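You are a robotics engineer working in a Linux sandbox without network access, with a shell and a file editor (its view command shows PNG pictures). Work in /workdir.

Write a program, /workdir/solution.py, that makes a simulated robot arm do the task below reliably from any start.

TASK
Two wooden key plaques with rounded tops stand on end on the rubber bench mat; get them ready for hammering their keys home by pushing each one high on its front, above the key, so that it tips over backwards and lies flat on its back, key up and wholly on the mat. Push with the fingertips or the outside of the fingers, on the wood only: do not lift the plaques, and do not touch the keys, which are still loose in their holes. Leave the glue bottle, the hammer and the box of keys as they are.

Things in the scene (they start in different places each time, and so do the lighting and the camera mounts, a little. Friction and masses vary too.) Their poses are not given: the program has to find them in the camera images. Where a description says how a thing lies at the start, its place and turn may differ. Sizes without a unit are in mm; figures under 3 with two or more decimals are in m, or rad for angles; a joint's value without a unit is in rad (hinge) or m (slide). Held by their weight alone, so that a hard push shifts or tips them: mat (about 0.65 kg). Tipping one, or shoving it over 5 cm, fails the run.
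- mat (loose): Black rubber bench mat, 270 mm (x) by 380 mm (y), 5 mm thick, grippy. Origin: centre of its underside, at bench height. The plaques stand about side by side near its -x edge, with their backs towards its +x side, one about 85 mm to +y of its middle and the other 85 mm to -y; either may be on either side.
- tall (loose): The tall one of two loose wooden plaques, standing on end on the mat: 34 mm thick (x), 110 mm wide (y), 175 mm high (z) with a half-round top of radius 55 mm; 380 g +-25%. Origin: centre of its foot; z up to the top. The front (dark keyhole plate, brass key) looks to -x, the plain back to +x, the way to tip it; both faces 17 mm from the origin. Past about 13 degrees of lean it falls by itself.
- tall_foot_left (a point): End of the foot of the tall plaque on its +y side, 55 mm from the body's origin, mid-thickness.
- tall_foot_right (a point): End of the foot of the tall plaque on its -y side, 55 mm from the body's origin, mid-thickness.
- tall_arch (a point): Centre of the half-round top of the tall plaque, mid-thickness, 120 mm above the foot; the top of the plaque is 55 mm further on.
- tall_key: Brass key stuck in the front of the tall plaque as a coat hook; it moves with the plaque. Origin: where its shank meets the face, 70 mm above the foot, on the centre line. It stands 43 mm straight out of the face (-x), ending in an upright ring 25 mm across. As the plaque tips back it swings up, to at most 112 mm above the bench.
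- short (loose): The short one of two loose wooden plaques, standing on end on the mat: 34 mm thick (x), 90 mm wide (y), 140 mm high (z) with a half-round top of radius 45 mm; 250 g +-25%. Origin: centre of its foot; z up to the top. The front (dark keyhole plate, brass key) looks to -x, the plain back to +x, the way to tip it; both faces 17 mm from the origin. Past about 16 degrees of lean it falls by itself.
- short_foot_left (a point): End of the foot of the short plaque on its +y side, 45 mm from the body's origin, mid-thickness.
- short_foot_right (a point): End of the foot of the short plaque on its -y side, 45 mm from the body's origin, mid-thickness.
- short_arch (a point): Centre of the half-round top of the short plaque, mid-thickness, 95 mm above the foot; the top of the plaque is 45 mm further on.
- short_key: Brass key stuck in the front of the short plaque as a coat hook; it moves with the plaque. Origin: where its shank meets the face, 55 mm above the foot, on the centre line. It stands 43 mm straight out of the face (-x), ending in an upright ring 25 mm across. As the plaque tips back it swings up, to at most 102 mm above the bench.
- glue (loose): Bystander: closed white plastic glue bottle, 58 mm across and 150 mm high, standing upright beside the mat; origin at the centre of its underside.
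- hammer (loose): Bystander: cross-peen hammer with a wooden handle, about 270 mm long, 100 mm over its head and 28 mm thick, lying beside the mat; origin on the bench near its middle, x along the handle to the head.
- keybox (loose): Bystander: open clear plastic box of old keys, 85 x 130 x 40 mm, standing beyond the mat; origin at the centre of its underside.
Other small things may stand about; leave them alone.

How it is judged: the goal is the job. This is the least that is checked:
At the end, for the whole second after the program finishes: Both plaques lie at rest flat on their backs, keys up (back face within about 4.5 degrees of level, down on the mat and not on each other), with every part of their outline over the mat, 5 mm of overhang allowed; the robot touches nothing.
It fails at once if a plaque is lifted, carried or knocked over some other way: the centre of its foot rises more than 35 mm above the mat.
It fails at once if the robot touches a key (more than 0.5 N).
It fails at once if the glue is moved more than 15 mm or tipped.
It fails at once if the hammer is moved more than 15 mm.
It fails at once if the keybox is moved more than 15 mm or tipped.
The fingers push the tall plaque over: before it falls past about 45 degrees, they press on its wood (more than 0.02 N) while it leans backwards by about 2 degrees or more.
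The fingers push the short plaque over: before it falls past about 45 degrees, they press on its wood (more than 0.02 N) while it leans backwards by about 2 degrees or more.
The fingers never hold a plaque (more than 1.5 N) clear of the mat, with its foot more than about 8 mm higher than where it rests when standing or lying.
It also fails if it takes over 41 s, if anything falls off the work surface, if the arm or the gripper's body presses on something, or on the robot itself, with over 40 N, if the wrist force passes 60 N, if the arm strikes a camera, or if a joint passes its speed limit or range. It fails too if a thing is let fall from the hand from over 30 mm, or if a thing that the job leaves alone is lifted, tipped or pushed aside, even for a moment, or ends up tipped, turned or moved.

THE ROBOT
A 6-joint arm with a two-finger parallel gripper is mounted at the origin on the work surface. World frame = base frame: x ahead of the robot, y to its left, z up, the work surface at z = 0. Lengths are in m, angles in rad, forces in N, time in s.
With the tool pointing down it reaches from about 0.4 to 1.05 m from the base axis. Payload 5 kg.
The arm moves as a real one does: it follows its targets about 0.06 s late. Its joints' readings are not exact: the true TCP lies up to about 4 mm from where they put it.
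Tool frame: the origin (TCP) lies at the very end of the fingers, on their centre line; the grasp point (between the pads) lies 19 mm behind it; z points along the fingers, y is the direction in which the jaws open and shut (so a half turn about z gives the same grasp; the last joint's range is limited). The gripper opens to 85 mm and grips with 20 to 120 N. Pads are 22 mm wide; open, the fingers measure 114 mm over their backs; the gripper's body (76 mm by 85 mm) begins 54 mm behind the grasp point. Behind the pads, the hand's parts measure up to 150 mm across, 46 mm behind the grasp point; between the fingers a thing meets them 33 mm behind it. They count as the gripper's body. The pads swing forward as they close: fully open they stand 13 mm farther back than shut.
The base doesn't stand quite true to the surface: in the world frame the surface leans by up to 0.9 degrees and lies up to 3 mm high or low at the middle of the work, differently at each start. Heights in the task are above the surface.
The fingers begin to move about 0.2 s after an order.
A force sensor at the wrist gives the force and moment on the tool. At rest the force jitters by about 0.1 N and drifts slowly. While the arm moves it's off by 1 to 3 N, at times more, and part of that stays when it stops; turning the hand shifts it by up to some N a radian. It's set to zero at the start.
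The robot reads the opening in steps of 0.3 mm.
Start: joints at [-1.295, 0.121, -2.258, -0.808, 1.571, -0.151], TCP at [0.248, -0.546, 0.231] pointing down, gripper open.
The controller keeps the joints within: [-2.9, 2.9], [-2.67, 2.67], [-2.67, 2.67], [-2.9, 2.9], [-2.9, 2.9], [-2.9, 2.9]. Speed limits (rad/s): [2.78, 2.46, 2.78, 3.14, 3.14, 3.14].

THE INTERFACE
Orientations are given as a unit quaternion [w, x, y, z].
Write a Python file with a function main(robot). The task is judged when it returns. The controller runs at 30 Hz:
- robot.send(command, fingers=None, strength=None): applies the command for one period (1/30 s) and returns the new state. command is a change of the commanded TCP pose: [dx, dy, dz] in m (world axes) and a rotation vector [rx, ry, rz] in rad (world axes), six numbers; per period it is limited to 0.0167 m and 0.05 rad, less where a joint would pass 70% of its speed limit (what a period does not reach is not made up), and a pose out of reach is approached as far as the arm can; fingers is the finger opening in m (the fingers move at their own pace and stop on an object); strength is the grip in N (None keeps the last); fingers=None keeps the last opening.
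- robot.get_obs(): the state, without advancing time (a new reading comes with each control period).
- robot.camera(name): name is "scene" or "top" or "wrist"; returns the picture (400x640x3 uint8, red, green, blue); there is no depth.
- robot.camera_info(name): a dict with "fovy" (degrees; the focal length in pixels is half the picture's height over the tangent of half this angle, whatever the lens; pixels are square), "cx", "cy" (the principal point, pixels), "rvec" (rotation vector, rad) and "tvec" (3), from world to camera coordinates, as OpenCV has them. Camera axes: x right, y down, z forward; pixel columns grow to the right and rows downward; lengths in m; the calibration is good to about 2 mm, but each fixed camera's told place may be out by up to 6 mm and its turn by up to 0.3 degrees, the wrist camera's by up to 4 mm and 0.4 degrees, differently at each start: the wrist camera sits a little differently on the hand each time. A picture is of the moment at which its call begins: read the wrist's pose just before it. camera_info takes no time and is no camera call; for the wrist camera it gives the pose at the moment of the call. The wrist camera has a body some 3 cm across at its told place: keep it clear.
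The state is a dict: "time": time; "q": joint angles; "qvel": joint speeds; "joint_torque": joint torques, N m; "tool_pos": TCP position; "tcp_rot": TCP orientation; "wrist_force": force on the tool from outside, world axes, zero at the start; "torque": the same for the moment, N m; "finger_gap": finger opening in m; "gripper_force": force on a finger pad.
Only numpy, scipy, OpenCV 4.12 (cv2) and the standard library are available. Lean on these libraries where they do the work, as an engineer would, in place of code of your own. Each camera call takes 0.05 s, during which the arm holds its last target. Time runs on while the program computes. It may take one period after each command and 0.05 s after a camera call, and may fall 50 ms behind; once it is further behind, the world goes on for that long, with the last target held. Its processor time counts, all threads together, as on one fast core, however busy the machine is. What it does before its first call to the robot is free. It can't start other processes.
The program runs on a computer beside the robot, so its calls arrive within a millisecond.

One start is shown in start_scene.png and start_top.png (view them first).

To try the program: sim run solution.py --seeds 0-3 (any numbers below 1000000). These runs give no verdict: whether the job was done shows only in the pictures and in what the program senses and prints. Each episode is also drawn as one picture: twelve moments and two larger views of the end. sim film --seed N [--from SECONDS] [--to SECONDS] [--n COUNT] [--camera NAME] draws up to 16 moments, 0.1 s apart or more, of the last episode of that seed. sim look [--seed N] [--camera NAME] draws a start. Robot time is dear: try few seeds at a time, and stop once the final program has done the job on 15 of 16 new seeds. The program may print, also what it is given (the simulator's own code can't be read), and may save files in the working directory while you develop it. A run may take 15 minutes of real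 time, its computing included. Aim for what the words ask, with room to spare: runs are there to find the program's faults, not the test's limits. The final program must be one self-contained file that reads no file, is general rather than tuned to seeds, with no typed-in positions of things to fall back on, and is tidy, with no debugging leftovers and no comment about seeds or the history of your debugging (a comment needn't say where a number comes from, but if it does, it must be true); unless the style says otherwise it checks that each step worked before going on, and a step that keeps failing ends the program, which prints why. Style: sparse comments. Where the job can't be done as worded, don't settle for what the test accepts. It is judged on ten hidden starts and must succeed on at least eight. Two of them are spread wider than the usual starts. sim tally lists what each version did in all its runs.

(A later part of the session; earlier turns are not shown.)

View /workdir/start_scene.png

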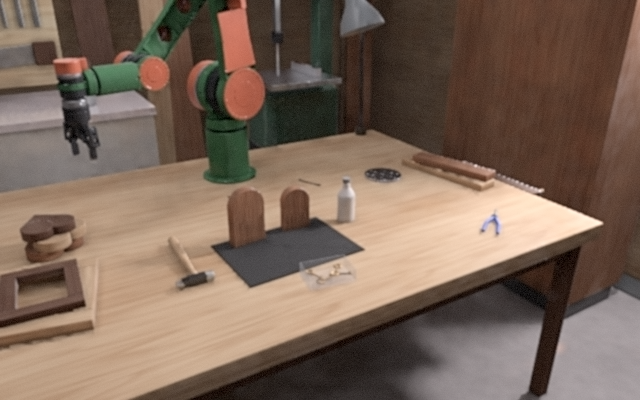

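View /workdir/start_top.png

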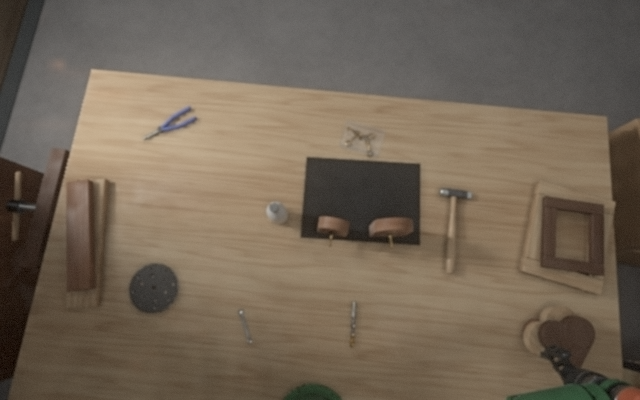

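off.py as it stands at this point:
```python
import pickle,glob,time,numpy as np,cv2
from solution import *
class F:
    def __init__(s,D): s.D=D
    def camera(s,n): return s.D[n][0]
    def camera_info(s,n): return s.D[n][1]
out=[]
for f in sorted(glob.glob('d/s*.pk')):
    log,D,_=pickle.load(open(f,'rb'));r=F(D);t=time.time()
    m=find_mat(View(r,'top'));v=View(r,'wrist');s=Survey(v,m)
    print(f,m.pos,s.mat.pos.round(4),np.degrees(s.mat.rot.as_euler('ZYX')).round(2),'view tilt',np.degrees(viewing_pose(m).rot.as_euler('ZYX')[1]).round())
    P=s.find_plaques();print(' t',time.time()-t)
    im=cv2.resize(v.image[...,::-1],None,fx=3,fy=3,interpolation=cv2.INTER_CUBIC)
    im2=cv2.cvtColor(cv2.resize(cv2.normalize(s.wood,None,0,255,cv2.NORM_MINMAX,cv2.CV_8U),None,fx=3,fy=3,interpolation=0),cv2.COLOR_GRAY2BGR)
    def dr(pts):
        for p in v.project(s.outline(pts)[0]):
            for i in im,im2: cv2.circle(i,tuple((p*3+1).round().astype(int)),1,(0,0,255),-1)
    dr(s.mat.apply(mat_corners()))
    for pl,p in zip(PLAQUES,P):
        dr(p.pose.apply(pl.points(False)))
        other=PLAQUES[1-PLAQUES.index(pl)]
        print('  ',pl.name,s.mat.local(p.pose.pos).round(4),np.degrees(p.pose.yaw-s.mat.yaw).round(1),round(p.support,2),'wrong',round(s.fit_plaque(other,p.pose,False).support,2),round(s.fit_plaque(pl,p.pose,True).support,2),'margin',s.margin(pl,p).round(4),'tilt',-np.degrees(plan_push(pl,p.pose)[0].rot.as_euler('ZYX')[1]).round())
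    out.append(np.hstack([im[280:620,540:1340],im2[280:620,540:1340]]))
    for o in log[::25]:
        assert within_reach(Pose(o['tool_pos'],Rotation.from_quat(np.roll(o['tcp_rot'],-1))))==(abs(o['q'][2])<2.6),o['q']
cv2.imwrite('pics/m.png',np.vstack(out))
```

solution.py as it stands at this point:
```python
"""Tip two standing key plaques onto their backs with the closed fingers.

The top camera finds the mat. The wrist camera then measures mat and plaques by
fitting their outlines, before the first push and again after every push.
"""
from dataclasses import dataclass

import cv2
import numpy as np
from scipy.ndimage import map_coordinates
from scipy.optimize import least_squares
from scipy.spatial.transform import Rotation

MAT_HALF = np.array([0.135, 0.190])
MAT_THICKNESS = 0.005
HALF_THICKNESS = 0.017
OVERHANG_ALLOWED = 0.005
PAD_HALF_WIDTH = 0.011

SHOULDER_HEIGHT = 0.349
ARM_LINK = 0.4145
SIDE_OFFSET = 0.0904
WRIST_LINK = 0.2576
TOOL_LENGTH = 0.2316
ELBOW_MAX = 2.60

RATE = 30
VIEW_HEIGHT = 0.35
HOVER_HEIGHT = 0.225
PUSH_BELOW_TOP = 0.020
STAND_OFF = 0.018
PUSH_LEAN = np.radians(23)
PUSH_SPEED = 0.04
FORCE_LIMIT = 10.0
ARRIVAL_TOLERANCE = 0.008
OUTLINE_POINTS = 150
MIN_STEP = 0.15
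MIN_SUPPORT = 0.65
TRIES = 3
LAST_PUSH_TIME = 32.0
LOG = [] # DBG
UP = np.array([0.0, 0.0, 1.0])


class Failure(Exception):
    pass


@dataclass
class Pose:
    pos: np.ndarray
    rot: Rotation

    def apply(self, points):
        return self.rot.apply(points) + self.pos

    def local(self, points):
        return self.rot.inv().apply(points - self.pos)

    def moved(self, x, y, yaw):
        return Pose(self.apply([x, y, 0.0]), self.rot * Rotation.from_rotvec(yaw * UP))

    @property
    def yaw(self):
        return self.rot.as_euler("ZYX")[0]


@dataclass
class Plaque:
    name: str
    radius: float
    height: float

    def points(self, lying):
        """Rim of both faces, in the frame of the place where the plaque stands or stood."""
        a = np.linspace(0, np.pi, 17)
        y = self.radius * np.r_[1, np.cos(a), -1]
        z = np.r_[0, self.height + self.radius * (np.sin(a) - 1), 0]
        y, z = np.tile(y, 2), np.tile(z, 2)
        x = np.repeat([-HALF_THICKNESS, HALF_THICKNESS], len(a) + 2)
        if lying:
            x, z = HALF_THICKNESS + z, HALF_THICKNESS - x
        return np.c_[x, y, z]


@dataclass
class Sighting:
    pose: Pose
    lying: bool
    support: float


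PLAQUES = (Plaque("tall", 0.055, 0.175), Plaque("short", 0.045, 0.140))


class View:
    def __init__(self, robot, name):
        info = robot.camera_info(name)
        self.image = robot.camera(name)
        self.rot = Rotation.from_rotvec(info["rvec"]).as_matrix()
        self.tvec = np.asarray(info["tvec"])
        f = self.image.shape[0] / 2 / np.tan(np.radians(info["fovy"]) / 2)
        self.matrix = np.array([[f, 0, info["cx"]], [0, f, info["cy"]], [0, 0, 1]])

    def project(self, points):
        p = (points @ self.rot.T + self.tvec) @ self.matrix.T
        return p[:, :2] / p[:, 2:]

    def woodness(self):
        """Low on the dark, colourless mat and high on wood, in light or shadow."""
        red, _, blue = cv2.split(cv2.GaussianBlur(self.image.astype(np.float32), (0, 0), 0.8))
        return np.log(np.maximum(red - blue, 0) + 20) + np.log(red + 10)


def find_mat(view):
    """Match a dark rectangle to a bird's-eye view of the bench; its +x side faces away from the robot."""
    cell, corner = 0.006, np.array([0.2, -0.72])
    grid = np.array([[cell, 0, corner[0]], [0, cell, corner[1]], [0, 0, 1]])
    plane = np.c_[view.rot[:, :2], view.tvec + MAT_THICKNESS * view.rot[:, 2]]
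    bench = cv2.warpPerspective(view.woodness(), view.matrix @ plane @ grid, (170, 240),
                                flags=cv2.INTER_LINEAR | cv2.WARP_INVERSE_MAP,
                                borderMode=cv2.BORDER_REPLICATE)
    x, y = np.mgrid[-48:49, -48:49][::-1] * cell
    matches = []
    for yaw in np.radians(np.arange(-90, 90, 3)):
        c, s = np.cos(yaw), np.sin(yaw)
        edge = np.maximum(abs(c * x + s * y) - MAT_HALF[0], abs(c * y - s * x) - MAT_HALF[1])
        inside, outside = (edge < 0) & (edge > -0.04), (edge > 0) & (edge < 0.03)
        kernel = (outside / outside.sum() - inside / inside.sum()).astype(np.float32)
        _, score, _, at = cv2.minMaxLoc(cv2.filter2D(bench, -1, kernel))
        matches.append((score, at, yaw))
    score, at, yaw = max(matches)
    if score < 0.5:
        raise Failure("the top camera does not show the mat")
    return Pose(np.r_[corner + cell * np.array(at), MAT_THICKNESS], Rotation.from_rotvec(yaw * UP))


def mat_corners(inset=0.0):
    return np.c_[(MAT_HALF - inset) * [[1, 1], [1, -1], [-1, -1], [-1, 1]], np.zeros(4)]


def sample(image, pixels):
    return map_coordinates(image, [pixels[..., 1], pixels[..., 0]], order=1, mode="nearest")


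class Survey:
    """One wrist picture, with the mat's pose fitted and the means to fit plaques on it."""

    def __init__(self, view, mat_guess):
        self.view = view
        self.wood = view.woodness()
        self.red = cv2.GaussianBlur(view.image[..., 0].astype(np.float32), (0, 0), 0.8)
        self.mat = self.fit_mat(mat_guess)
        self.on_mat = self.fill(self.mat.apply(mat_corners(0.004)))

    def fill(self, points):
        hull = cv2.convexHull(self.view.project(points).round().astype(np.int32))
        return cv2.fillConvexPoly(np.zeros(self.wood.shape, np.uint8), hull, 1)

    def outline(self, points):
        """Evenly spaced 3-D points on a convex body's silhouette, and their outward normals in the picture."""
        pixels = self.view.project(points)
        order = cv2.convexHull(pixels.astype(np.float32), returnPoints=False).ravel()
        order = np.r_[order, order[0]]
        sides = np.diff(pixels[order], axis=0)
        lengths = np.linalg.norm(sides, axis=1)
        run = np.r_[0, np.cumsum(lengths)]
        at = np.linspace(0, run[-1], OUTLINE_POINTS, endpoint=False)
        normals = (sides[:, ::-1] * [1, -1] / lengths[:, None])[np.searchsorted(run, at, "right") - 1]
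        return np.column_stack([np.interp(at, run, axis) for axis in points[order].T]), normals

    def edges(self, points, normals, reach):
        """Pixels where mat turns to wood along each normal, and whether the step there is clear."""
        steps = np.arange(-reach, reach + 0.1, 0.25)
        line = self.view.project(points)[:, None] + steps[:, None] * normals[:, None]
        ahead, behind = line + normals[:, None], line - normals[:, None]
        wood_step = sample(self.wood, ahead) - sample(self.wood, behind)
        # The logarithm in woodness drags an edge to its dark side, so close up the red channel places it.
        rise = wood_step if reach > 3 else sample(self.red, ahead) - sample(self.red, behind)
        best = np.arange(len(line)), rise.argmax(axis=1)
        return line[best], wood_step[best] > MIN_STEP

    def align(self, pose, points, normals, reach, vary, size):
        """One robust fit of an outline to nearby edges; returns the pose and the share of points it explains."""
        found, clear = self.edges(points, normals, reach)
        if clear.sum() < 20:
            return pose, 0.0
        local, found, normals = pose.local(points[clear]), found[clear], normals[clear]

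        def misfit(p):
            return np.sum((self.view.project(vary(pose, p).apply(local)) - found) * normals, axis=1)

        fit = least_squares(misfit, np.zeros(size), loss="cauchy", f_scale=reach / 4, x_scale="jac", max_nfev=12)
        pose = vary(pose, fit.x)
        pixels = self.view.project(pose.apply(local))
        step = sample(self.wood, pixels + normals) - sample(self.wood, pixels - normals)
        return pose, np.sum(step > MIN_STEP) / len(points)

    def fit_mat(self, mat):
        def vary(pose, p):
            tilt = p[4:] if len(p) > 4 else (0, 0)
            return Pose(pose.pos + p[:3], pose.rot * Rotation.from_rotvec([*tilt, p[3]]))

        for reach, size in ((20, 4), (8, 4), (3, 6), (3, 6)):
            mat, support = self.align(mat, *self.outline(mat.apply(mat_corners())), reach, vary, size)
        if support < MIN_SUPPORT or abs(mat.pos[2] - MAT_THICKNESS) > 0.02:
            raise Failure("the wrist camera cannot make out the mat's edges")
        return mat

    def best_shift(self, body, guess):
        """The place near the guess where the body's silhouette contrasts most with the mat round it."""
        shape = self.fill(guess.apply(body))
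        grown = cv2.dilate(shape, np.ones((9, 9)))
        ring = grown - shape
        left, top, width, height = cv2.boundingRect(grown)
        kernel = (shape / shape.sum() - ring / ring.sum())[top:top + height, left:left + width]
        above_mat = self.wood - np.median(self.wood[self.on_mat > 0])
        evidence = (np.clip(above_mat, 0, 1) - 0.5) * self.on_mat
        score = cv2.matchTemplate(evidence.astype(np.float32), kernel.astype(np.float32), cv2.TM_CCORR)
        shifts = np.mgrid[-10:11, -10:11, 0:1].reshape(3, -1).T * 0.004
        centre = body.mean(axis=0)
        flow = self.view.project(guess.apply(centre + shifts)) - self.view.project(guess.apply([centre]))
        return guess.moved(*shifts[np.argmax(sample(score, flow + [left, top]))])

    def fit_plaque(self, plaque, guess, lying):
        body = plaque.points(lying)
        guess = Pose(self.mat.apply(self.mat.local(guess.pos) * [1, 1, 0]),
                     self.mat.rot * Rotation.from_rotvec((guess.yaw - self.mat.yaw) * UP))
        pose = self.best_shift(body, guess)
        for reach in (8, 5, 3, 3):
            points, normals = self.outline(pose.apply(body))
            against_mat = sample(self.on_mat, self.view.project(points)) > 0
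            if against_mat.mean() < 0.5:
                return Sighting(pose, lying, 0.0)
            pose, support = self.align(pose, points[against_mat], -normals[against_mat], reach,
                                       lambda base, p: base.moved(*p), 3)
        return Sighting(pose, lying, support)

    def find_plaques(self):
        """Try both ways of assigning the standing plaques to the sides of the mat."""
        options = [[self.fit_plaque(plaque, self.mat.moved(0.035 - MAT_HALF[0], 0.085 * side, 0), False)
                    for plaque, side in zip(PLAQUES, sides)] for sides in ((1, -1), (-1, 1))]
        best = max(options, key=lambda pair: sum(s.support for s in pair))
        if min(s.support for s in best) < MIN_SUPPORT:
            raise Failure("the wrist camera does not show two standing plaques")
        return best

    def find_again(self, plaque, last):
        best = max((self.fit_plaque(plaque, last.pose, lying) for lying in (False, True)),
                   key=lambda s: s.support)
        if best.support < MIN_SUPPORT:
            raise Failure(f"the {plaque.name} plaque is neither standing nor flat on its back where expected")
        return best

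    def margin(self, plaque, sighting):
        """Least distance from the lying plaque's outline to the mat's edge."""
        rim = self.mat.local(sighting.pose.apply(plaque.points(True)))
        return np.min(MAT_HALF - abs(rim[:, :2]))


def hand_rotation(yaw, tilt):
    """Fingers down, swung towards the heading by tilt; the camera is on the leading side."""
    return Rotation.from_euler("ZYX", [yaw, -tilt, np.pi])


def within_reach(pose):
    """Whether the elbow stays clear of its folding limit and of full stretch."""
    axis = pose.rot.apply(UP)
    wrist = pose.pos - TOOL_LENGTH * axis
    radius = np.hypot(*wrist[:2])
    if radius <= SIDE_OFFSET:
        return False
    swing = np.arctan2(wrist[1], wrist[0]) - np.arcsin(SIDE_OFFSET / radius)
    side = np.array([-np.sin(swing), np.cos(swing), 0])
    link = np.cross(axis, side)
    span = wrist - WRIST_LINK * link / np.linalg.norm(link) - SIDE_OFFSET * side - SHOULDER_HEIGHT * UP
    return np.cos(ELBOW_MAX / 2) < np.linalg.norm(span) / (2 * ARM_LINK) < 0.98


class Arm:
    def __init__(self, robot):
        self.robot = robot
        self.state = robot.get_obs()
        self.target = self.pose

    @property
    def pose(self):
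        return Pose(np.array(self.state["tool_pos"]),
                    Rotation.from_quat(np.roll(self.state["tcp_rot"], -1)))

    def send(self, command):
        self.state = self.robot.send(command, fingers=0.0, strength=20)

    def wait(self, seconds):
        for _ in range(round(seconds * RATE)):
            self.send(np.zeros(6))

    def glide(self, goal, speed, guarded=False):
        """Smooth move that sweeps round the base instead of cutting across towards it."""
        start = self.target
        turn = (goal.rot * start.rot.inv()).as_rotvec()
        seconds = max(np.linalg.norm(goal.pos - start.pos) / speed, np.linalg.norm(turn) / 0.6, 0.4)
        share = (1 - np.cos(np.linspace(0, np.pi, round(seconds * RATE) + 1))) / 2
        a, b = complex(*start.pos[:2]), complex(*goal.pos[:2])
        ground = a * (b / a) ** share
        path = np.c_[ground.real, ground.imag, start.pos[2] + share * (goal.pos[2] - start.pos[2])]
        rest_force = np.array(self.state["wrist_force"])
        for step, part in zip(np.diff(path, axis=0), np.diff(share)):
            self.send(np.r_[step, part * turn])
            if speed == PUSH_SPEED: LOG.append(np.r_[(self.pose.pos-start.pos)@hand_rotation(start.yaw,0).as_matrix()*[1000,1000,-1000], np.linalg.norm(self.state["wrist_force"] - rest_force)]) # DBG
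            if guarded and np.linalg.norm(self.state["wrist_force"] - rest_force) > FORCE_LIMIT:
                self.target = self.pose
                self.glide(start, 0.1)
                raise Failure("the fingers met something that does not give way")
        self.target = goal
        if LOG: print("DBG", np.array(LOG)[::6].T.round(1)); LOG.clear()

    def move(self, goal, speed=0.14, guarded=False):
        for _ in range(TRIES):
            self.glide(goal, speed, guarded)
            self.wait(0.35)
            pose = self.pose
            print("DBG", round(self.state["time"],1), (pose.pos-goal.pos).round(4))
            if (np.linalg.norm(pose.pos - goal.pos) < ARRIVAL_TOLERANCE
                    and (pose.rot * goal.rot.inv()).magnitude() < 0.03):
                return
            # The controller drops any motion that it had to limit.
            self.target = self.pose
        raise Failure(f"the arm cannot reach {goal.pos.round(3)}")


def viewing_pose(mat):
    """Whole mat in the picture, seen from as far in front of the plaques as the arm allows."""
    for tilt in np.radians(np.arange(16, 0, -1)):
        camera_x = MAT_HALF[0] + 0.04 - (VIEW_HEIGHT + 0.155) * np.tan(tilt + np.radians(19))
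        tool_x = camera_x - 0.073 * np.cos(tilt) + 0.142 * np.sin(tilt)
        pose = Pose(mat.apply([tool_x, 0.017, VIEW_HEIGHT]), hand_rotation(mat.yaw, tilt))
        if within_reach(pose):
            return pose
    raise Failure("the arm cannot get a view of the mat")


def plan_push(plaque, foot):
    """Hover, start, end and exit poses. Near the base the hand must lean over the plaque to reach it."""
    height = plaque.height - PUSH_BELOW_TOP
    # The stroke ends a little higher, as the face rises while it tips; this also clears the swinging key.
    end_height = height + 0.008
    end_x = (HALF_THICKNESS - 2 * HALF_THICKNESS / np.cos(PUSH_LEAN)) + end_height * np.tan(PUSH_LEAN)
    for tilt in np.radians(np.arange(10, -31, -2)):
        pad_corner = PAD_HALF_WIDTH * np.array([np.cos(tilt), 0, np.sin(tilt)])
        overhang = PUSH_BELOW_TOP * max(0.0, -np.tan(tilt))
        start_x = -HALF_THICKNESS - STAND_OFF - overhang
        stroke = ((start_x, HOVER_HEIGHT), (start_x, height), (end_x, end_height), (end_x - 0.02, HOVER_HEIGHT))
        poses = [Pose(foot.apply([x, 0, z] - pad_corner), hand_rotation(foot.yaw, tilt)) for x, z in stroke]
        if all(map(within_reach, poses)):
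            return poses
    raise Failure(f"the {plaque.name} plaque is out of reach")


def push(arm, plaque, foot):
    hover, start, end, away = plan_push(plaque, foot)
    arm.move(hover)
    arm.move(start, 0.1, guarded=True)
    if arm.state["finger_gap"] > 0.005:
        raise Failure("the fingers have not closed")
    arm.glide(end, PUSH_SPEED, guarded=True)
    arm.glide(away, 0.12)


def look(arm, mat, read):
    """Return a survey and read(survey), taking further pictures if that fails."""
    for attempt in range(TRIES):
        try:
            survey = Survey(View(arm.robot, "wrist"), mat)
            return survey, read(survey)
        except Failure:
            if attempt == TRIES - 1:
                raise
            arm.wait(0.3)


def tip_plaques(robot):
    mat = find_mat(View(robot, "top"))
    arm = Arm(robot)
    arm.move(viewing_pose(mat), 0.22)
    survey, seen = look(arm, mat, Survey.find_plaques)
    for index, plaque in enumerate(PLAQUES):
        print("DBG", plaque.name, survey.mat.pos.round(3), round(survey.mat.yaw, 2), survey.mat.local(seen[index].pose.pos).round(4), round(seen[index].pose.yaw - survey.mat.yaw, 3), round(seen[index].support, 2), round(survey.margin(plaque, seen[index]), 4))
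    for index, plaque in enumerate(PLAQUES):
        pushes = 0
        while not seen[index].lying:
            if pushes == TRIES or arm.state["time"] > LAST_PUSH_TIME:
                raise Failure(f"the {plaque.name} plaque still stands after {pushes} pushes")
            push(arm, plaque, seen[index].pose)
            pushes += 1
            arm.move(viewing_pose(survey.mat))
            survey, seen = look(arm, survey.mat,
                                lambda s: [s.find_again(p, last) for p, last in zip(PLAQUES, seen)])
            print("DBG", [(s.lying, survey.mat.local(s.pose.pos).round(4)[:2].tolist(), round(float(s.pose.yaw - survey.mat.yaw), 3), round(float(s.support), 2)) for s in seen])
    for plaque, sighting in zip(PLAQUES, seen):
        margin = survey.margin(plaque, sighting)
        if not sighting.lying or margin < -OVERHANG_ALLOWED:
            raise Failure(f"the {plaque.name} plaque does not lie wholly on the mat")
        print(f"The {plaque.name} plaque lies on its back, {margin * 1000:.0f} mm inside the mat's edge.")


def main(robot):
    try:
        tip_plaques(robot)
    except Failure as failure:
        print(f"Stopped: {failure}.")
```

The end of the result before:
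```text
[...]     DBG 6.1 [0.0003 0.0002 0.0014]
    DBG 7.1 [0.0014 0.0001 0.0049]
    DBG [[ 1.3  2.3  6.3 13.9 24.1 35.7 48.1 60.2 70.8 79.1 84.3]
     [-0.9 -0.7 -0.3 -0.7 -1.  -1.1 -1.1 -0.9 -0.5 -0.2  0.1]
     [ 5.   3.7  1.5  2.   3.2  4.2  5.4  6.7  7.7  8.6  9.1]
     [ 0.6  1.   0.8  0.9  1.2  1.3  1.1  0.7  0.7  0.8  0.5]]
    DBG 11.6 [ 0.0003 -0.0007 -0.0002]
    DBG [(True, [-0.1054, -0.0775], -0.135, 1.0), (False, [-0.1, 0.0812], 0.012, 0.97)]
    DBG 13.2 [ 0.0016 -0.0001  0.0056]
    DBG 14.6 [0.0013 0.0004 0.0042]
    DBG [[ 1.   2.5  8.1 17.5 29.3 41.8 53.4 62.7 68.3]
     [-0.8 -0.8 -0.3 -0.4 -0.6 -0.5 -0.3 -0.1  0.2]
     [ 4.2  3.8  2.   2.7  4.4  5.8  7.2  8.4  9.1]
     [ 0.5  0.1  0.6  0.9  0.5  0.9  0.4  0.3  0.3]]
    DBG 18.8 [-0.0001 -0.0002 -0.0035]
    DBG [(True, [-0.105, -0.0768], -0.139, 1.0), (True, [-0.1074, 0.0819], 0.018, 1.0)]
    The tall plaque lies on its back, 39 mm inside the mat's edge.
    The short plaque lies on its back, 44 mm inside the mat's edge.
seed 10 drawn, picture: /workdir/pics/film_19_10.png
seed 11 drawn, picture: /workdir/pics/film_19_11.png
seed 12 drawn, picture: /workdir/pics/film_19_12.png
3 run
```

```bash
cd /workdir; sed -i '/DBG/d; s/ARRIVAL_TOLERANCE = 0.008/ARRIVAL_TOLERANCE = 0.010/; s/LAST_PUSH_TIME = 32.0/LAST_PUSH_TIME = 31.0/' solution.py
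python3 - <<'E'
s=open('solution.py').read()
s=s.replace("""    for index, plaque in enumerate(PLAQUES):
    for index""","""    for index""")
open('solution.py','w').write(s)
import solution as S, numpy as np
from solution import *
for r in (0.48,0.5,0.52,0.55,0.7,0.85,0.95):
    row=[]
    for yaw in (-70,-50,-25,0,25,50,70):
        m=Pose(np.array([r,0,0.005]),Rotation.from_euler('z',yaw,degrees=True))
        try:
            v=viewing_pose(m); P=[plan_push(PLAQUES[1],m.moved(-0.105,y,0)) for y in(-.09,.09)]
            S.ELBOW_MAX=2.67;ok=True
            for p in P:
                h=p[0]
                for t in np.linspace(0,1,20):
                    ok&=within_reach(Pose(v.pos+t*(h.pos-v.pos),Rotation.from_rotvec(t*(h.rot*v.rot.inv()).as_rotvec())*v.rot))
            S.ELBOW_MAX=2.6
            row.append((-int(round(np.degrees(v.rot.as_euler('ZYX')[1]))),min(-int(round(np.degrees(p[0].rot.as_euler('ZYX')[1]))) for p in P),bool(ok)))
        except Failure as e: row.append(str(e)[-12:])
    print(r,row)
E
sed -n '/^class Arm/,$p' solution.py; sim run solution.py --seeds 100-107
```

```text
0.48 ['out of reach', 'out of reach', 'out of reach', (5, -30, True), 'out of reach', 'out of reach', 'out of reach']
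0.5 ['out of reach', 'out of reach', (8, -30, True), (6, -26, True), 'out of reach', 'out of reach', 'out of reach']
0.52 ['out of reach', 'out of reach', (9, -28, True), (7, -22, True), (9, -30, True), 'out of reach', 'out of reach']
0.55 ['out of reach', (16, -30, True), (11, -24, True), (8, -18, True), (11, -24, True), 'out of reach', 'out of reach']
0.7 [(16, 10, True), (16, 10, True), (16, 10, True), (16, 10, True), (16, 10, True), (16, 10, True), (16, 10, True)]
0.85 [(16, 10, True), (16, 10, True), (16, 10, True), (16, 10, True), (16, 10, True), (16, 10, True), (16, 10, True)]
0.95 [(16, 10, True), (16, 10, True), (16, 10, True), (16, 10, True), (16, 10, True), (16, 10, True), (16, 10, True)]
class Arm:
    def __init__(self, robot):
        self.robot = robot
        self.state = robot.get_obs()
        self.target = self.pose

    @property
    def pose(self):
        return Pose(np.array(self.state["tool_pos"]),
                    Rotation.from_quat(np.roll(self.state["tcp_rot"], -1)))

    def send(self, command):
        self.state = self.robot.send(command, fingers=0.0, strength=20)

    def wait(self, seconds):
        for _ in range(round(seconds * RATE)):
            self.send(np.zeros(6))

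    def glide(self, goal, speed, guarded=False):
        """Smooth move that sweeps round the base instead of cutting across towards it."""
        start = self.target
        turn = (goal.rot * start.rot.inv()).as_rotvec()
        seconds = max(np.linalg.norm(goal.pos - start.pos) / speed, np.linalg.norm(turn) / 0.6, 0.4)
        share = (1 - np.cos(np.linspace(0, np.pi, round(seconds * RATE) + 1))) / 2
        a, b = complex(*start.pos[:2]), complex(*goal.pos[:2])
        ground = a * (b / a) ** share
        path = np.c_[ground.real, ground.imag, start.pos[2] + share * (goal.pos[2] - start.pos[2])]
        rest_force = np.array(self.state["wrist_force"])
        for step, part in zip(np.diff(path, axis=0), np.diff(share)):
            self.send(np.r_[step, part * turn])
            if guarded and np.linalg.norm(self.state["wrist_force"] - rest_force) > FORCE_LIMIT:
                self.target = self.pose
                self.glide(start, 0.1)
                raise Failure("the fingers met something that does not give way")
        self.target = goal

    def move(self, goal, speed=0.14, guarded=False):
        for _ in range(TRIES):
            self.glide(goal, speed, guarded)
            self.wait(0.35)
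            pose = self.pose
            if (np.linalg.norm(pose.pos - goal.pos) < ARRIVAL_TOLERANCE
                    and (pose.rot * goal.rot.inv()).magnitude() < 0.03):
                return
            # The controller drops any motion that it had to limit.
            self.target = self.pose
        raise Failure(f"the arm cannot reach {goal.pos.round(3)}")


def viewing_pose(mat):
    """Whole mat in the picture, seen from as far in front of the plaques as the arm allows."""
    for tilt in np.radians(np.arange(16, 0, -1)):
        camera_x = MAT_HALF[0] + 0.04 - (VIEW_HEIGHT + 0.155) * np.tan(tilt + np.radians(19))
        tool_x = camera_x - 0.073 * np.cos(tilt) + 0.142 * np.sin(tilt)
        pose = Pose(mat.apply([tool_x, 0.017, VIEW_HEIGHT]), hand_rotation(mat.yaw, tilt))
        if within_reach(pose):
            return pose
    raise Failure("the arm cannot get a view of the mat")


def plan_push(plaque, foot):
    """Hover, start, end and exit poses. Near the base the hand must lean over the plaque to reach it."""
    height = plaque.height - PUSH_BELOW_TOP
    # The stroke ends a little higher, as the face rises while it tips; this also clears the swinging key.
    end_height = height + 0.008
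    end_x = (HALF_THICKNESS - 2 * HALF_THICKNESS / np.cos(PUSH_LEAN)) + end_height * np.tan(PUSH_LEAN)
    for tilt in np.radians(np.arange(10, -31, -2)):
        pad_corner = PAD_HALF_WIDTH * np.array([np.cos(tilt), 0, np.sin(tilt)])
        overhang = PUSH_BELOW_TOP * max(0.0, -np.tan(tilt))
        start_x = -HALF_THICKNESS - STAND_OFF - overhang
        stroke = ((start_x, HOVER_HEIGHT), (start_x, height), (end_x, end_height), (end_x - 0.02, HOVER_HEIGHT))
        poses = [Pose(foot.apply([x, 0, z] - pad_corner), hand_rotation(foot.yaw, tilt)) for x, z in stroke]
        if all(map(within_reach, poses)):
            return poses
    raise Failure(f"the {plaque.name} plaque is out of reach")


def push(arm, plaque, foot):
    hover, start, end, away = plan_push(plaque, foot)
    arm.move(hover)
    arm.move(start, 0.1, guarded=True)
    if arm.state["finger_gap"] > 0.005:
        raise Failure("the fingers have not closed")
    arm.glide(end, PUSH_SPEED, guarded=True)
    arm.glide(away, 0.12)


def look(arm, mat, read):
    """Return a survey and read(survey), taking further pictures if that fails."""
    for attempt in range(TRIES):
        try:
            survey = Survey(View(arm.robot, "wrist"), mat)
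            return survey, read(survey)
        except Failure:
            if attempt == TRIES - 1:
                raise
            arm.wait(0.3)


def tip_plaques(robot):
    mat = find_mat(View(robot, "top"))
    arm = Arm(robot)
    arm.move(viewing_pose(mat), 0.22)
    survey, seen = look(arm, mat, Survey.find_plaques)
    for index, plaque in enumerate(PLAQUES):
        pushes = 0
        while not seen[index].lying:
            if pushes == TRIES or arm.state["time"] > LAST_PUSH_TIME:
                raise Failure(f"the {plaque.name} plaque still stands after {pushes} pushes")
            push(arm, plaque, seen[index].pose)
            pushes += 1
            arm.move(viewing_pose(survey.mat))
            survey, seen = look(arm, survey.mat,
                                lambda s: [s.find_again(p, last) for p, last in zip(PLAQUES, seen)])
    for plaque, sighting in zip(PLAQUES, seen):
        margin = survey.margin(plaque, sighting)
        if not sighting.lying or margin < -OVERHANG_ALLOWED:
            raise Failure(f"the {plaque.name} plaque does not lie wholly on the mat")
        print(f"The {plaque.name} plaque lies on its back, {margin * 1000:.0f} mm inside the mat's edge.")


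def main(robot):
    try:
        tip_plaques(robot)
    except Failure as failure:
        print(f"Stopped: {failure}.")
seed 100: ran (18.93 s, 0.1 s of it while the program computed)
  peaks (forces smoothed over 0.04 s; joint_speed as a share of its limit): {'wrist_N': 1.9, 'joint_speed': 0.4}
  printed:
    The tall plaque lies on its back, 31 mm inside the mat's edge.
    The short plaque lies on its back, 43 mm inside the mat's edge.
seed 101: ran (18.76 s, 0.16 s of it while the program computed)
  peaks (forces smoothed over 0.04 s; joint_speed as a share of its limit): {'wrist_N': 1.71, 'joint_speed': 0.32}
  printed:
    The tall plaque lies on its back, 38 mm inside the mat's edge.
    The short plaque lies on its back, 38 mm inside the mat's edge.
seed 102: ran (18.67 s, 0.1 s of it while the program computed)
  peaks (forces smoothed over 0.04 s; joint_speed as a share of its limit): {'wrist_N': 1.73, 'joint_speed': 0.36}
  printed:
    The tall plaque lies on its back, 45 mm inside the mat's edge.
    The short plaque lies on its back, 47 mm inside the mat's edge.
seed 103: ran (19.02 s, 0.15 s of it while the program computed)
  peaks (forces smoothed over 0.04 s; joint_speed as a share of its limit): {'wrist_N': 1.78, 'joint_speed': 0.37}
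  printed:
    The tall plaque lies on its back, 43 mm inside the mat's edge.
    The short plaque lies on its back, 47 mm inside the mat's edge.
seed 104: ran (19.97 s, 0.2 s of it while the program computed)
  peaks (forces smoothed over 0.04 s; joint_speed as a share of its limit): {'wrist_N': 1.73, 'joint_speed': 0.3}
  printed:
    The tall plaque lies on its back, 36 mm inside the mat's edge.
    The short plaque lies on its back, 48 mm inside the mat's edge.
seed 105: ran (18.99 s, 0.09 s of it while the program computed)
  peaks (forces smoothed over 0.04 s; joint_speed as a share of its limit): {'wrist_N': 1.75, 'joint_speed': 0.37}
  printed:
    The tall plaque lies on its back, 41 mm inside the mat's edge.
    The short plaque lies on its back, 41 mm inside the mat's edge.
seed 106: ran (18.25 s, 0.15 s of it while the program computed)
  peaks (forces smoothed over 0.04 s; joint_speed as a share of its limit): {'wrist_N': 1.67, 'joint_speed': 0.35}
  printed:
    The tall plaque lies on its back, 44 mm inside the mat's edge.
    The short plaque lies on its back, 38 mm inside the mat's edge.
seed 107: ran (18.32 s, 0.15 s of it while the program computed)
  peaks (forces smoothed over 0.04 s; joint_speed as a share of its limit): {'wrist_N': 1.8, 'joint_speed': 0.42}
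  printed:
    The tall plaque lies on its back, 27 mm inside the mat's edge.
    The short plaque lies on its back, 41 mm inside the mat's edge.
seed 100 drawn, picture: /workdir/pics/film_27_100.png
seed 101 drawn, picture: /workdir/pics/film_27_101.png
seed 102 drawn, picture: /workdir/pics/film_27_102.png
seed 103 drawn, picture: /workdir/pics/film_27_103.png
seed 104 drawn, picture: /workdir/pics/film_27_104.png
seed 105 drawn, picture: /workdir/pics/film_27_105.png
seed 106 drawn, picture: /workdir/pics/film_27_106.png
seed 107 drawn, picture: /workdir/pics/film_27_107.png
8 run
```

```bash
cd /workdir; cp solution.py v1.py; python3 - <<'E'
s=open('solution.py').read()
def rep(a,b):
    global s
    assert s.count(a)==1,a
    s=s.replace(a,b)
rep('''def hand_rotation(yaw, tilt):
    """Fingers down, swung towards the heading by tilt; the camera is on the leading side."""
    return Rotation.from_euler("ZYX", [yaw, -tilt, np.pi])
''','''def hand_rotation(yaw, tilt, bearing):
    """Fingers down with the camera on the side facing yaw, then swung by tilt towards the bearing."""
    swing = Rotation.from_rotvec(tilt * np.array([np.sin(bearing), -np.cos(bearing), 0]))
    return swing * Rotation.from_euler("ZYX", [yaw, 0, np.pi])
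''')
rep("hand_rotation(mat.yaw, tilt))","hand_rotation(mat.yaw, tilt, mat.yaw))")
a=s.index("    for tilt in np.radians(np.arange(10, -31"); b=s.index("        if all(map(within")
s=s[:a]+'''    bearing = np.arctan2(foot.pos[1], foot.pos[0]) - np.arcsin(SIDE_OFFSET / np.hypot(*foot.pos[:2]))
    for tilt in np.radians(np.arange(10, -31, -2)):
        rot = hand_rotation(foot.yaw, tilt, bearing)
        pad_corner = rot.apply([PAD_HALF_WIDTH, 0, 0])
        forward, _, down = (foot.rot.inv() * rot).apply(UP)
        start_x = -HALF_THICKNESS - STAND_OFF - PUSH_BELOW_TOP * max(0.0, forward / down)
        stroke = ((start_x, HOVER_HEIGHT), (start_x, height), (end_x, end_height), (end_x - 0.02, HOVER_HEIGHT))
        poses = [Pose(foot.apply([x, 0, z]) - pad_corner, rot) for x, z in stroke]
'''+s[b:]
open('solution.py','w').write(s)
import solution as S, numpy as np
from solution import *
for r in (0.46,0.48,0.5,0.52,0.55,0.58,0.7,0.85):
    row=[]
    for yaw in (-70,-50,-25,0,25,50,70):
        m=Pose(np.array([r,0,0.005]),Rotation.from_euler('z',yaw,degrees=True))
        try:
            v=viewing_pose(m); P=[plan_push(PLAQUES[1],m.moved(-0.105,y,0)) for y in(-.09,.09)]
            S.ELBOW_MAX=2.67;ok=True
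            for p in P:
                h=p[0]
                for t in np.linspace(0,1,20):
                    ok&=within_reach(Pose(v.pos+t*(h.pos-v.pos),Rotation.from_rotvec(t*(h.rot*v.rot.inv()).as_rotvec())*v.rot))
            S.ELBOW_MAX=2.6
            z=min(((m.rot.inv()*p[0].rot).apply(UP) for p in P),key=lambda z:z[0])
            row.append((*np.degrees(np.arcsin(z[:2])).round().astype(int).tolist(),bool(ok)))
        except Failure as e: row.append(str(e)[-12:])
    print(r,row)
E
```

```text
0.46 [(-11, -25, True), 'out of reach', 'out of reach', 'out of reach', 'out of reach', 'out of reach', (-1, -10, True)]
0.48 [(-9, -22, True), 'out of reach', 'out of reach', (-28, 0, True), 'out of reach', (-10, 28, True), (-1, -10, True)]
0.5 [(-9, -20, True), (-21, -17, True), (-30, -3, True), (-24, 0, True), (-25, 16, True), (-10, 26, True), (0, -10, True)]
0.52 [(-7, -16, True), (-18, -15, True), (-28, -3, True), (-22, 0, True), (-22, 14, True), (-9, 22, True), (0, -10, True)]
0.55 [(-5, -13, True), (-15, -13, True), (-22, -3, True), (-16, 0, True), (-18, 12, True), (-8, 18, True), (0, -10, True)]
0.58 [(-3, -7, True), (-12, -10, True), (-18, -3, True), (-12, 0, True), (-15, 9, True), (-6, 13, True), (0, 8, True)]
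0.7 [(3, 10, True), (6, 8, True), (9, 5, True), (10, -3, True), (7, -7, True), (4, -9, True), (1, -10, True)]
0.85 [(3, 10, True), (6, 8, True), (9, 5, True), (10, -2, True), (8, -6, True), (4, -9, True), (1, -10, True)]
```

```bash
cd /workdir; sed 's/np.arange(10, -31, -2)/np.arange(-26, -31, -2)/' solution.py > steep.py; sim run steep.py --seeds 4; sim run steep.py --seeds 9;  sim film --seed 4 --from 13 --to 16.5 --n 16 --camera wrist
```

```text
seed 4: ran (19.03 s, 0.2 s of it while the program computed)
  peaks (forces smoothed over 0.04 s; joint_speed as a share of its limit): {'wrist_N': 1.71, 'joint_speed': 0.43}
  printed:
    The tall plaque lies on its back, 36 mm inside the mat's edge.
    The short plaque lies on its back, 47 mm inside the mat's edge.
seed 4 drawn, picture: /workdir/pics/film_28_4.png
1 run
seed 9: ran (19.13 s, 0.27 s of it while the program computed)
  peaks (forces smoothed over 0.04 s; joint_speed as a share of its limit): {'wrist_N': 1.61, 'joint_speed': 0.36}
  printed:
    The tall plaque lies on its back, 24 mm inside the mat's edge.
    The short plaque lies on its back, 33 mm inside the mat's edge.
seed 9 drawn, picture: /workdir/pics/film_29_9.png
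1 run
picture: /workdir/pics/part_2_4.png
```

View /workdir/pics/part_2_4.png

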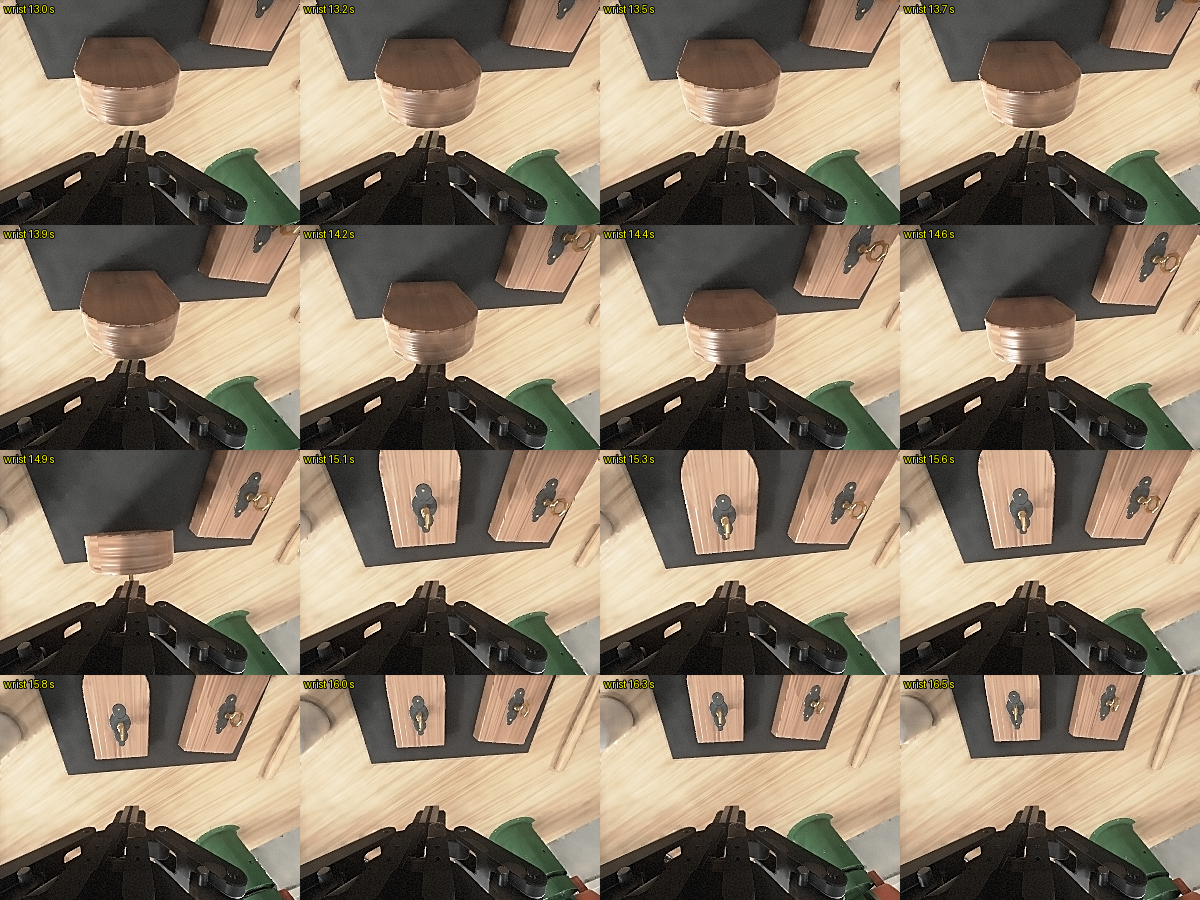

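```bash
cd /workdir; sim run solution.py --seeds 200-207 | grep -v drawn; sim run solution.py --seeds 208-215 | grep -v drawn; python3 -c "
import cv2,glob,numpy as np
I=[cv2.imread(sorted(glob.glob(f'pics/film_*_{s}.png'))[-1]) for s in range(200,216)]
T=[np.hstack([cv2.resize(i[:225,:300],(400,300)),cv2.resize(i[450:675,900:],(400,300))[60:240,100:300].repeat(1,0) if 0 else i[675:975,40:560]]) for i in I]
cv2.imwrite('pics/m.png',np.vstack([np.hstack(T[k:k+2]) for k in range(0,16,2)]))"; sim tally; grep -n "DBG\|seed" solution.py
```

View /workdir/pics/m.png

```text
seed 200: ran (18.97 s, 0.17 s of it while the program computed)
  peaks (forces smoothed over 0.04 s; joint_speed as a share of its limit): {'wrist_N': 1.9, 'joint_speed': 0.39}
  printed:
    The tall plaque lies on its back, 38 mm inside the mat's edge.
    The short plaque lies on its back, 35 mm inside the mat's edge.
seed 201: ran (18.05 s, 0.22 s of it while the program computed)
  peaks (forces smoothed over 0.04 s; joint_speed as a share of its limit): {'wrist_N': 1.74, 'joint_speed': 0.41}
  printed:
    The tall plaque lies on its back, 40 mm inside the mat's edge.
    The short plaque lies on its back, 50 mm inside the mat's edge.
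seed 202: ran (18.49 s, 0.23 s of it while the program computed)
  peaks (forces smoothed over 0.04 s; joint_speed as a share of its limit): {'wrist_N': 1.87, 'joint_speed': 0.35}
  printed:
    The tall plaque lies on its back, 32 mm inside the mat's edge.
    The short plaque lies on its back, 39 mm inside the mat's edge.
seed 203: ran (19.27 s, 0.17 s of it while the program computed)
  peaks (forces smoothed over 0.04 s; joint_speed as a share of its limit): {'wrist_N': 1.87, 'joint_speed': 0.33}
  printed:
    The tall plaque lies on its back, 39 mm inside the mat's edge.
    The short plaque lies on its back, 44 mm inside the mat's edge.
seed 204: ran (19.75 s, 0.25 s of it while the program computed)
  peaks (forces smoothed over 0.04 s; joint_speed as a share of its limit): {'wrist_N': 1.83, 'joint_speed': 0.4}
  printed:
    The tall plaque lies on its back, 29 mm inside the mat's edge.
    The short plaque lies on its back, 46 mm inside the mat's edge.
seed 205: ran (17.96 s, 0.16 s of it while the program computed)
  peaks (forces smoothed over 0.04 s; joint_speed as a share of its limit): {'wrist_N': 1.8, 'joint_speed': 0.36}
  printed:
    The tall plaque lies on its back, 33 mm inside the mat's edge.
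    The short plaque lies on its back, 43 mm inside the mat's edge.
seed 206: ran (18.77 s, 0.2 s of it while the program computed)
  peaks (forces smoothed over 0.04 s; joint_speed as a share of its limit): {'wrist_N': 1.74, 'joint_speed': 0.39}
  printed:
    The tall plaque lies on its back, 36 mm inside the mat's edge.
    The short plaque lies on its back, 43 mm inside the mat's edge.
seed 207: ran (19.17 s, 0.21 s of it while the program computed)
  peaks (forces smoothed over 0.04 s; joint_speed as a share of its limit): {'wrist_N': 1.93, 'joint_speed': 0.34}
  printed:
    The tall plaque lies on its back, 34 mm inside the mat's edge.
    The short plaque lies on its back, 47 mm inside the mat's edge.
8 run
seed 208: ran (18.88 s, 0.15 s of it while the program computed)
  peaks (forces smoothed over 0.04 s; joint_speed as a share of its limit): {'wrist_N': 1.71, 'joint_speed': 0.35}
  printed:
    The tall plaque lies on its back, 31 mm inside the mat's edge.
    The short plaque lies on its back, 41 mm inside the mat's edge.
seed 209: ran (19.7 s, 0.17 s of it while the program computed)
  peaks (forces smoothed over 0.04 s; joint_speed as a share of its limit): {'wrist_N': 1.86, 'joint_speed': 0.3}
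  printed:
    The tall plaque lies on its back, 33 mm inside the mat's edge.
    The short plaque lies on its back, 34 mm inside the mat's edge.
seed 210: ran (18.47 s, 0.17 s of it while the program computed)
  peaks (forces smoothed over 0.04 s; joint_speed as a share of its limit): {'wrist_N': 1.88, 'joint_speed': 0.36}
  printed:
    The tall plaque lies on its back, 44 mm inside the mat's edge.
    The short plaque lies on its back, 32 mm inside the mat's edge.
seed 211: ran (19.22 s, 0.28 s of it while the program computed)
  peaks (forces smoothed over 0.04 s; joint_speed as a share of its limit): {'wrist_N': 1.92, 'joint_speed': 0.34}
  printed:
    The tall plaque lies on its back, 37 mm inside the mat's edge.
    The short plaque lies on its back, 36 mm inside the mat's edge.
seed 212: ran (18.42 s, 0.19 s of it while the program computed)
  peaks (forces smoothed over 0.04 s; joint_speed as a share of its limit): {'wrist_N': 1.93, 'joint_speed': 0.43}
  printed:
    The tall plaque lies on its back, 37 mm inside the mat's edge.
    The short plaque lies on its back, 35 mm inside the mat's edge.
seed 213: ran (18.52 s, 0.15 s of it while the program computed)
  peaks (forces smoothed over 0.04 s; joint_speed as a share of its limit): {'wrist_N': 1.77, 'joint_speed': 0.37}
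  printed:
    The tall plaque lies on its back, 32 mm inside the mat's edge.
    The short plaque lies on its back, 37 mm inside the mat's edge.
seed 214: ran (19.1 s, 0.2 s of it while the program computed)
  peaks (forces smoothed over 0.04 s; joint_speed as a share of its limit): {'wrist_N': 1.88, 'joint_speed': 0.4}
  printed:
    The tall plaque lies on its back, 32 mm inside the mat's edge.
    The short plaque lies on its back, 43 mm inside the mat's edge.
seed 215: ran (18.89 s, 0.16 s of it while the program computed)
  peaks (forces smoothed over 0.04 s; joint_speed as a share of its limit): {'wrist_N': 1.87, 'joint_speed': 0.37}
  printed:
    The tall plaque lies on its back, 43 mm inside the mat's edge.
    The short plaque lies on its back, 49 mm inside the mat's edge.
8 run
version 1, probe.py: 2 runs, on seeds 0-1; peak wrist force 0 N, highest fall 0 mm, largest shift of a thing to be left alone 0 mm
version 2, probe.py: 6 runs, on seeds 1-6; peak wrist force 11 N, highest fall 0 mm, largest shift of a thing to be left alone 0 mm
version 3, solution.py: 2 runs, on seeds 4-5; peak wrist force 3 N, highest fall 0 mm, largest shift of a thing to be left alone 0 mm
version 4, solution.py: 3 runs, on seeds 4-6; peak wrist force 2 N, highest fall 0 mm, largest shift of a thing to be left alone 0 mm
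version 5, solution.py: 3 runs, on seeds 7-9; peak wrist force 2 N, highest fall 0 mm, largest shift of a thing to be left alone 0 mm
version 6, solution.py: 3 runs, on seeds 10-12; peak wrist force 2 N, highest fall 0 mm, largest shift of a thing to be left alone 0 mm
version 7, solution.py: 8 runs, on seeds 100-107; peak wrist force 2 N, highest fall 0 mm, largest shift of a thing to be left alone 0 mm
version 8, steep.py: 2 runs, on seeds 4,9; peak wrist force 2 N, highest fall 0 mm, largest shift of a thing to be left alone 0 mm
version 9, solution.py as it stands: 16 runs, on seeds 200-215; peak wrist force 2 N, highest fall 0 mm, largest shift of a thing to be left alone 0 mm
```

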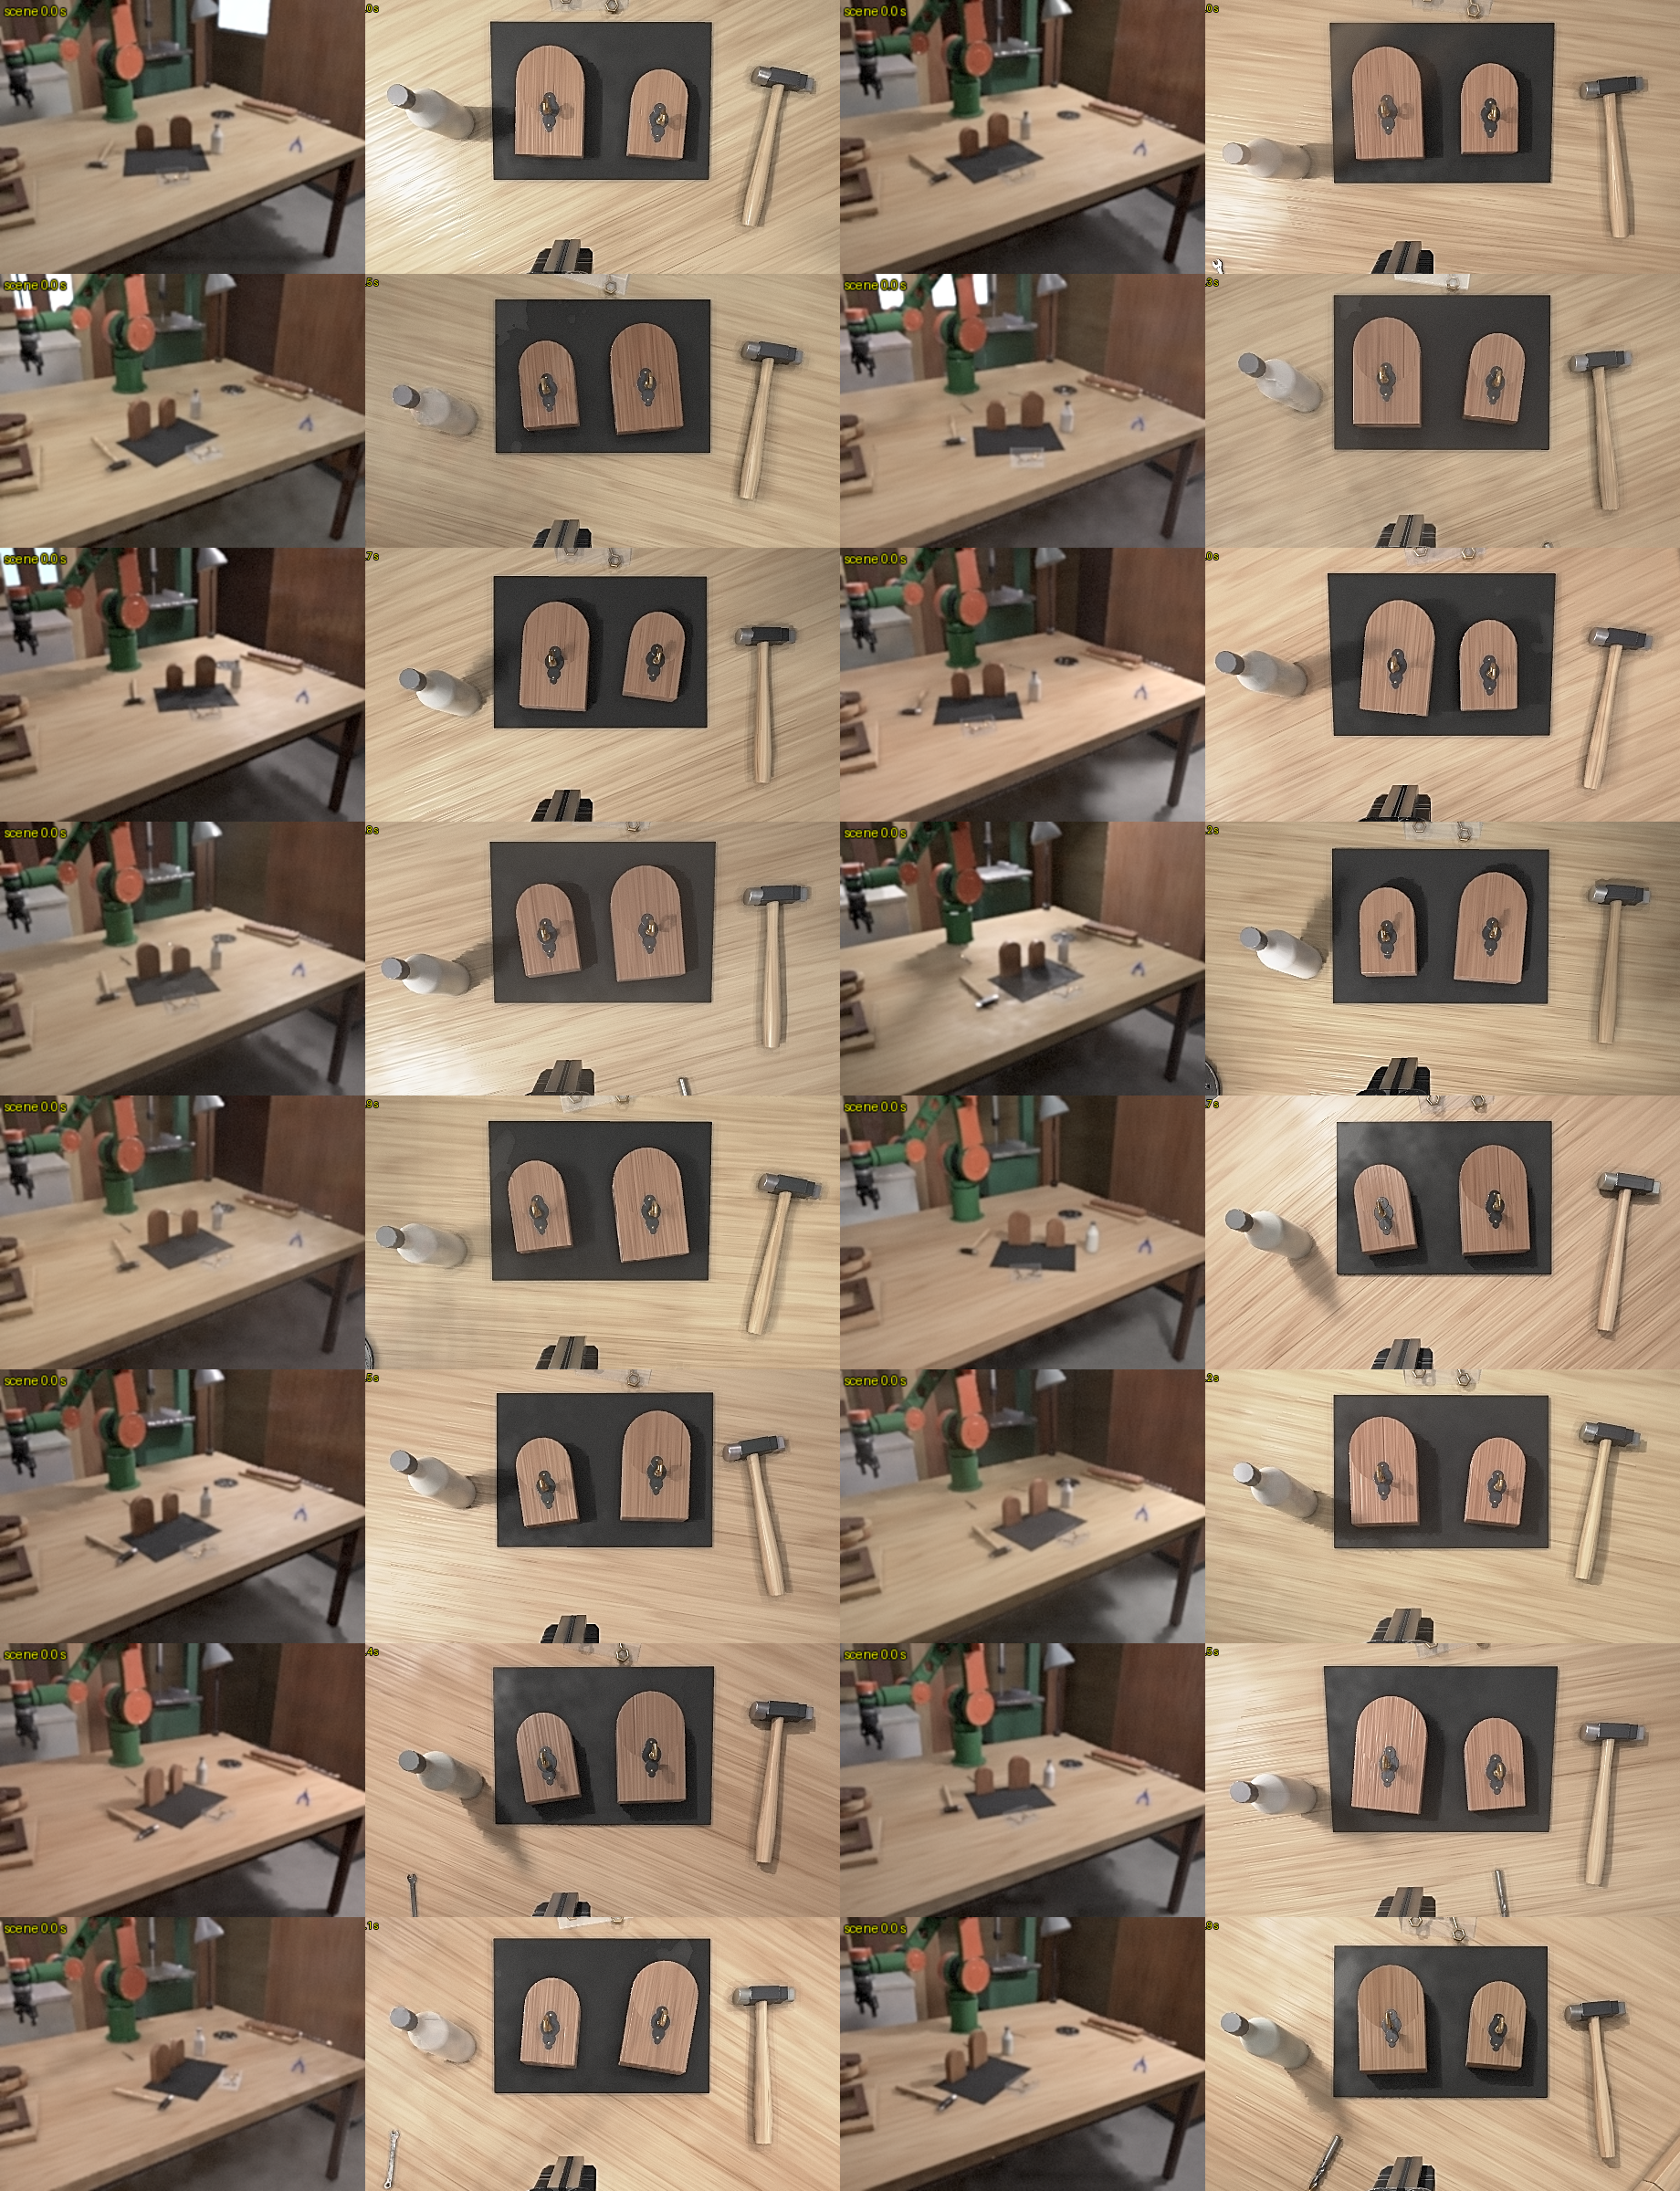

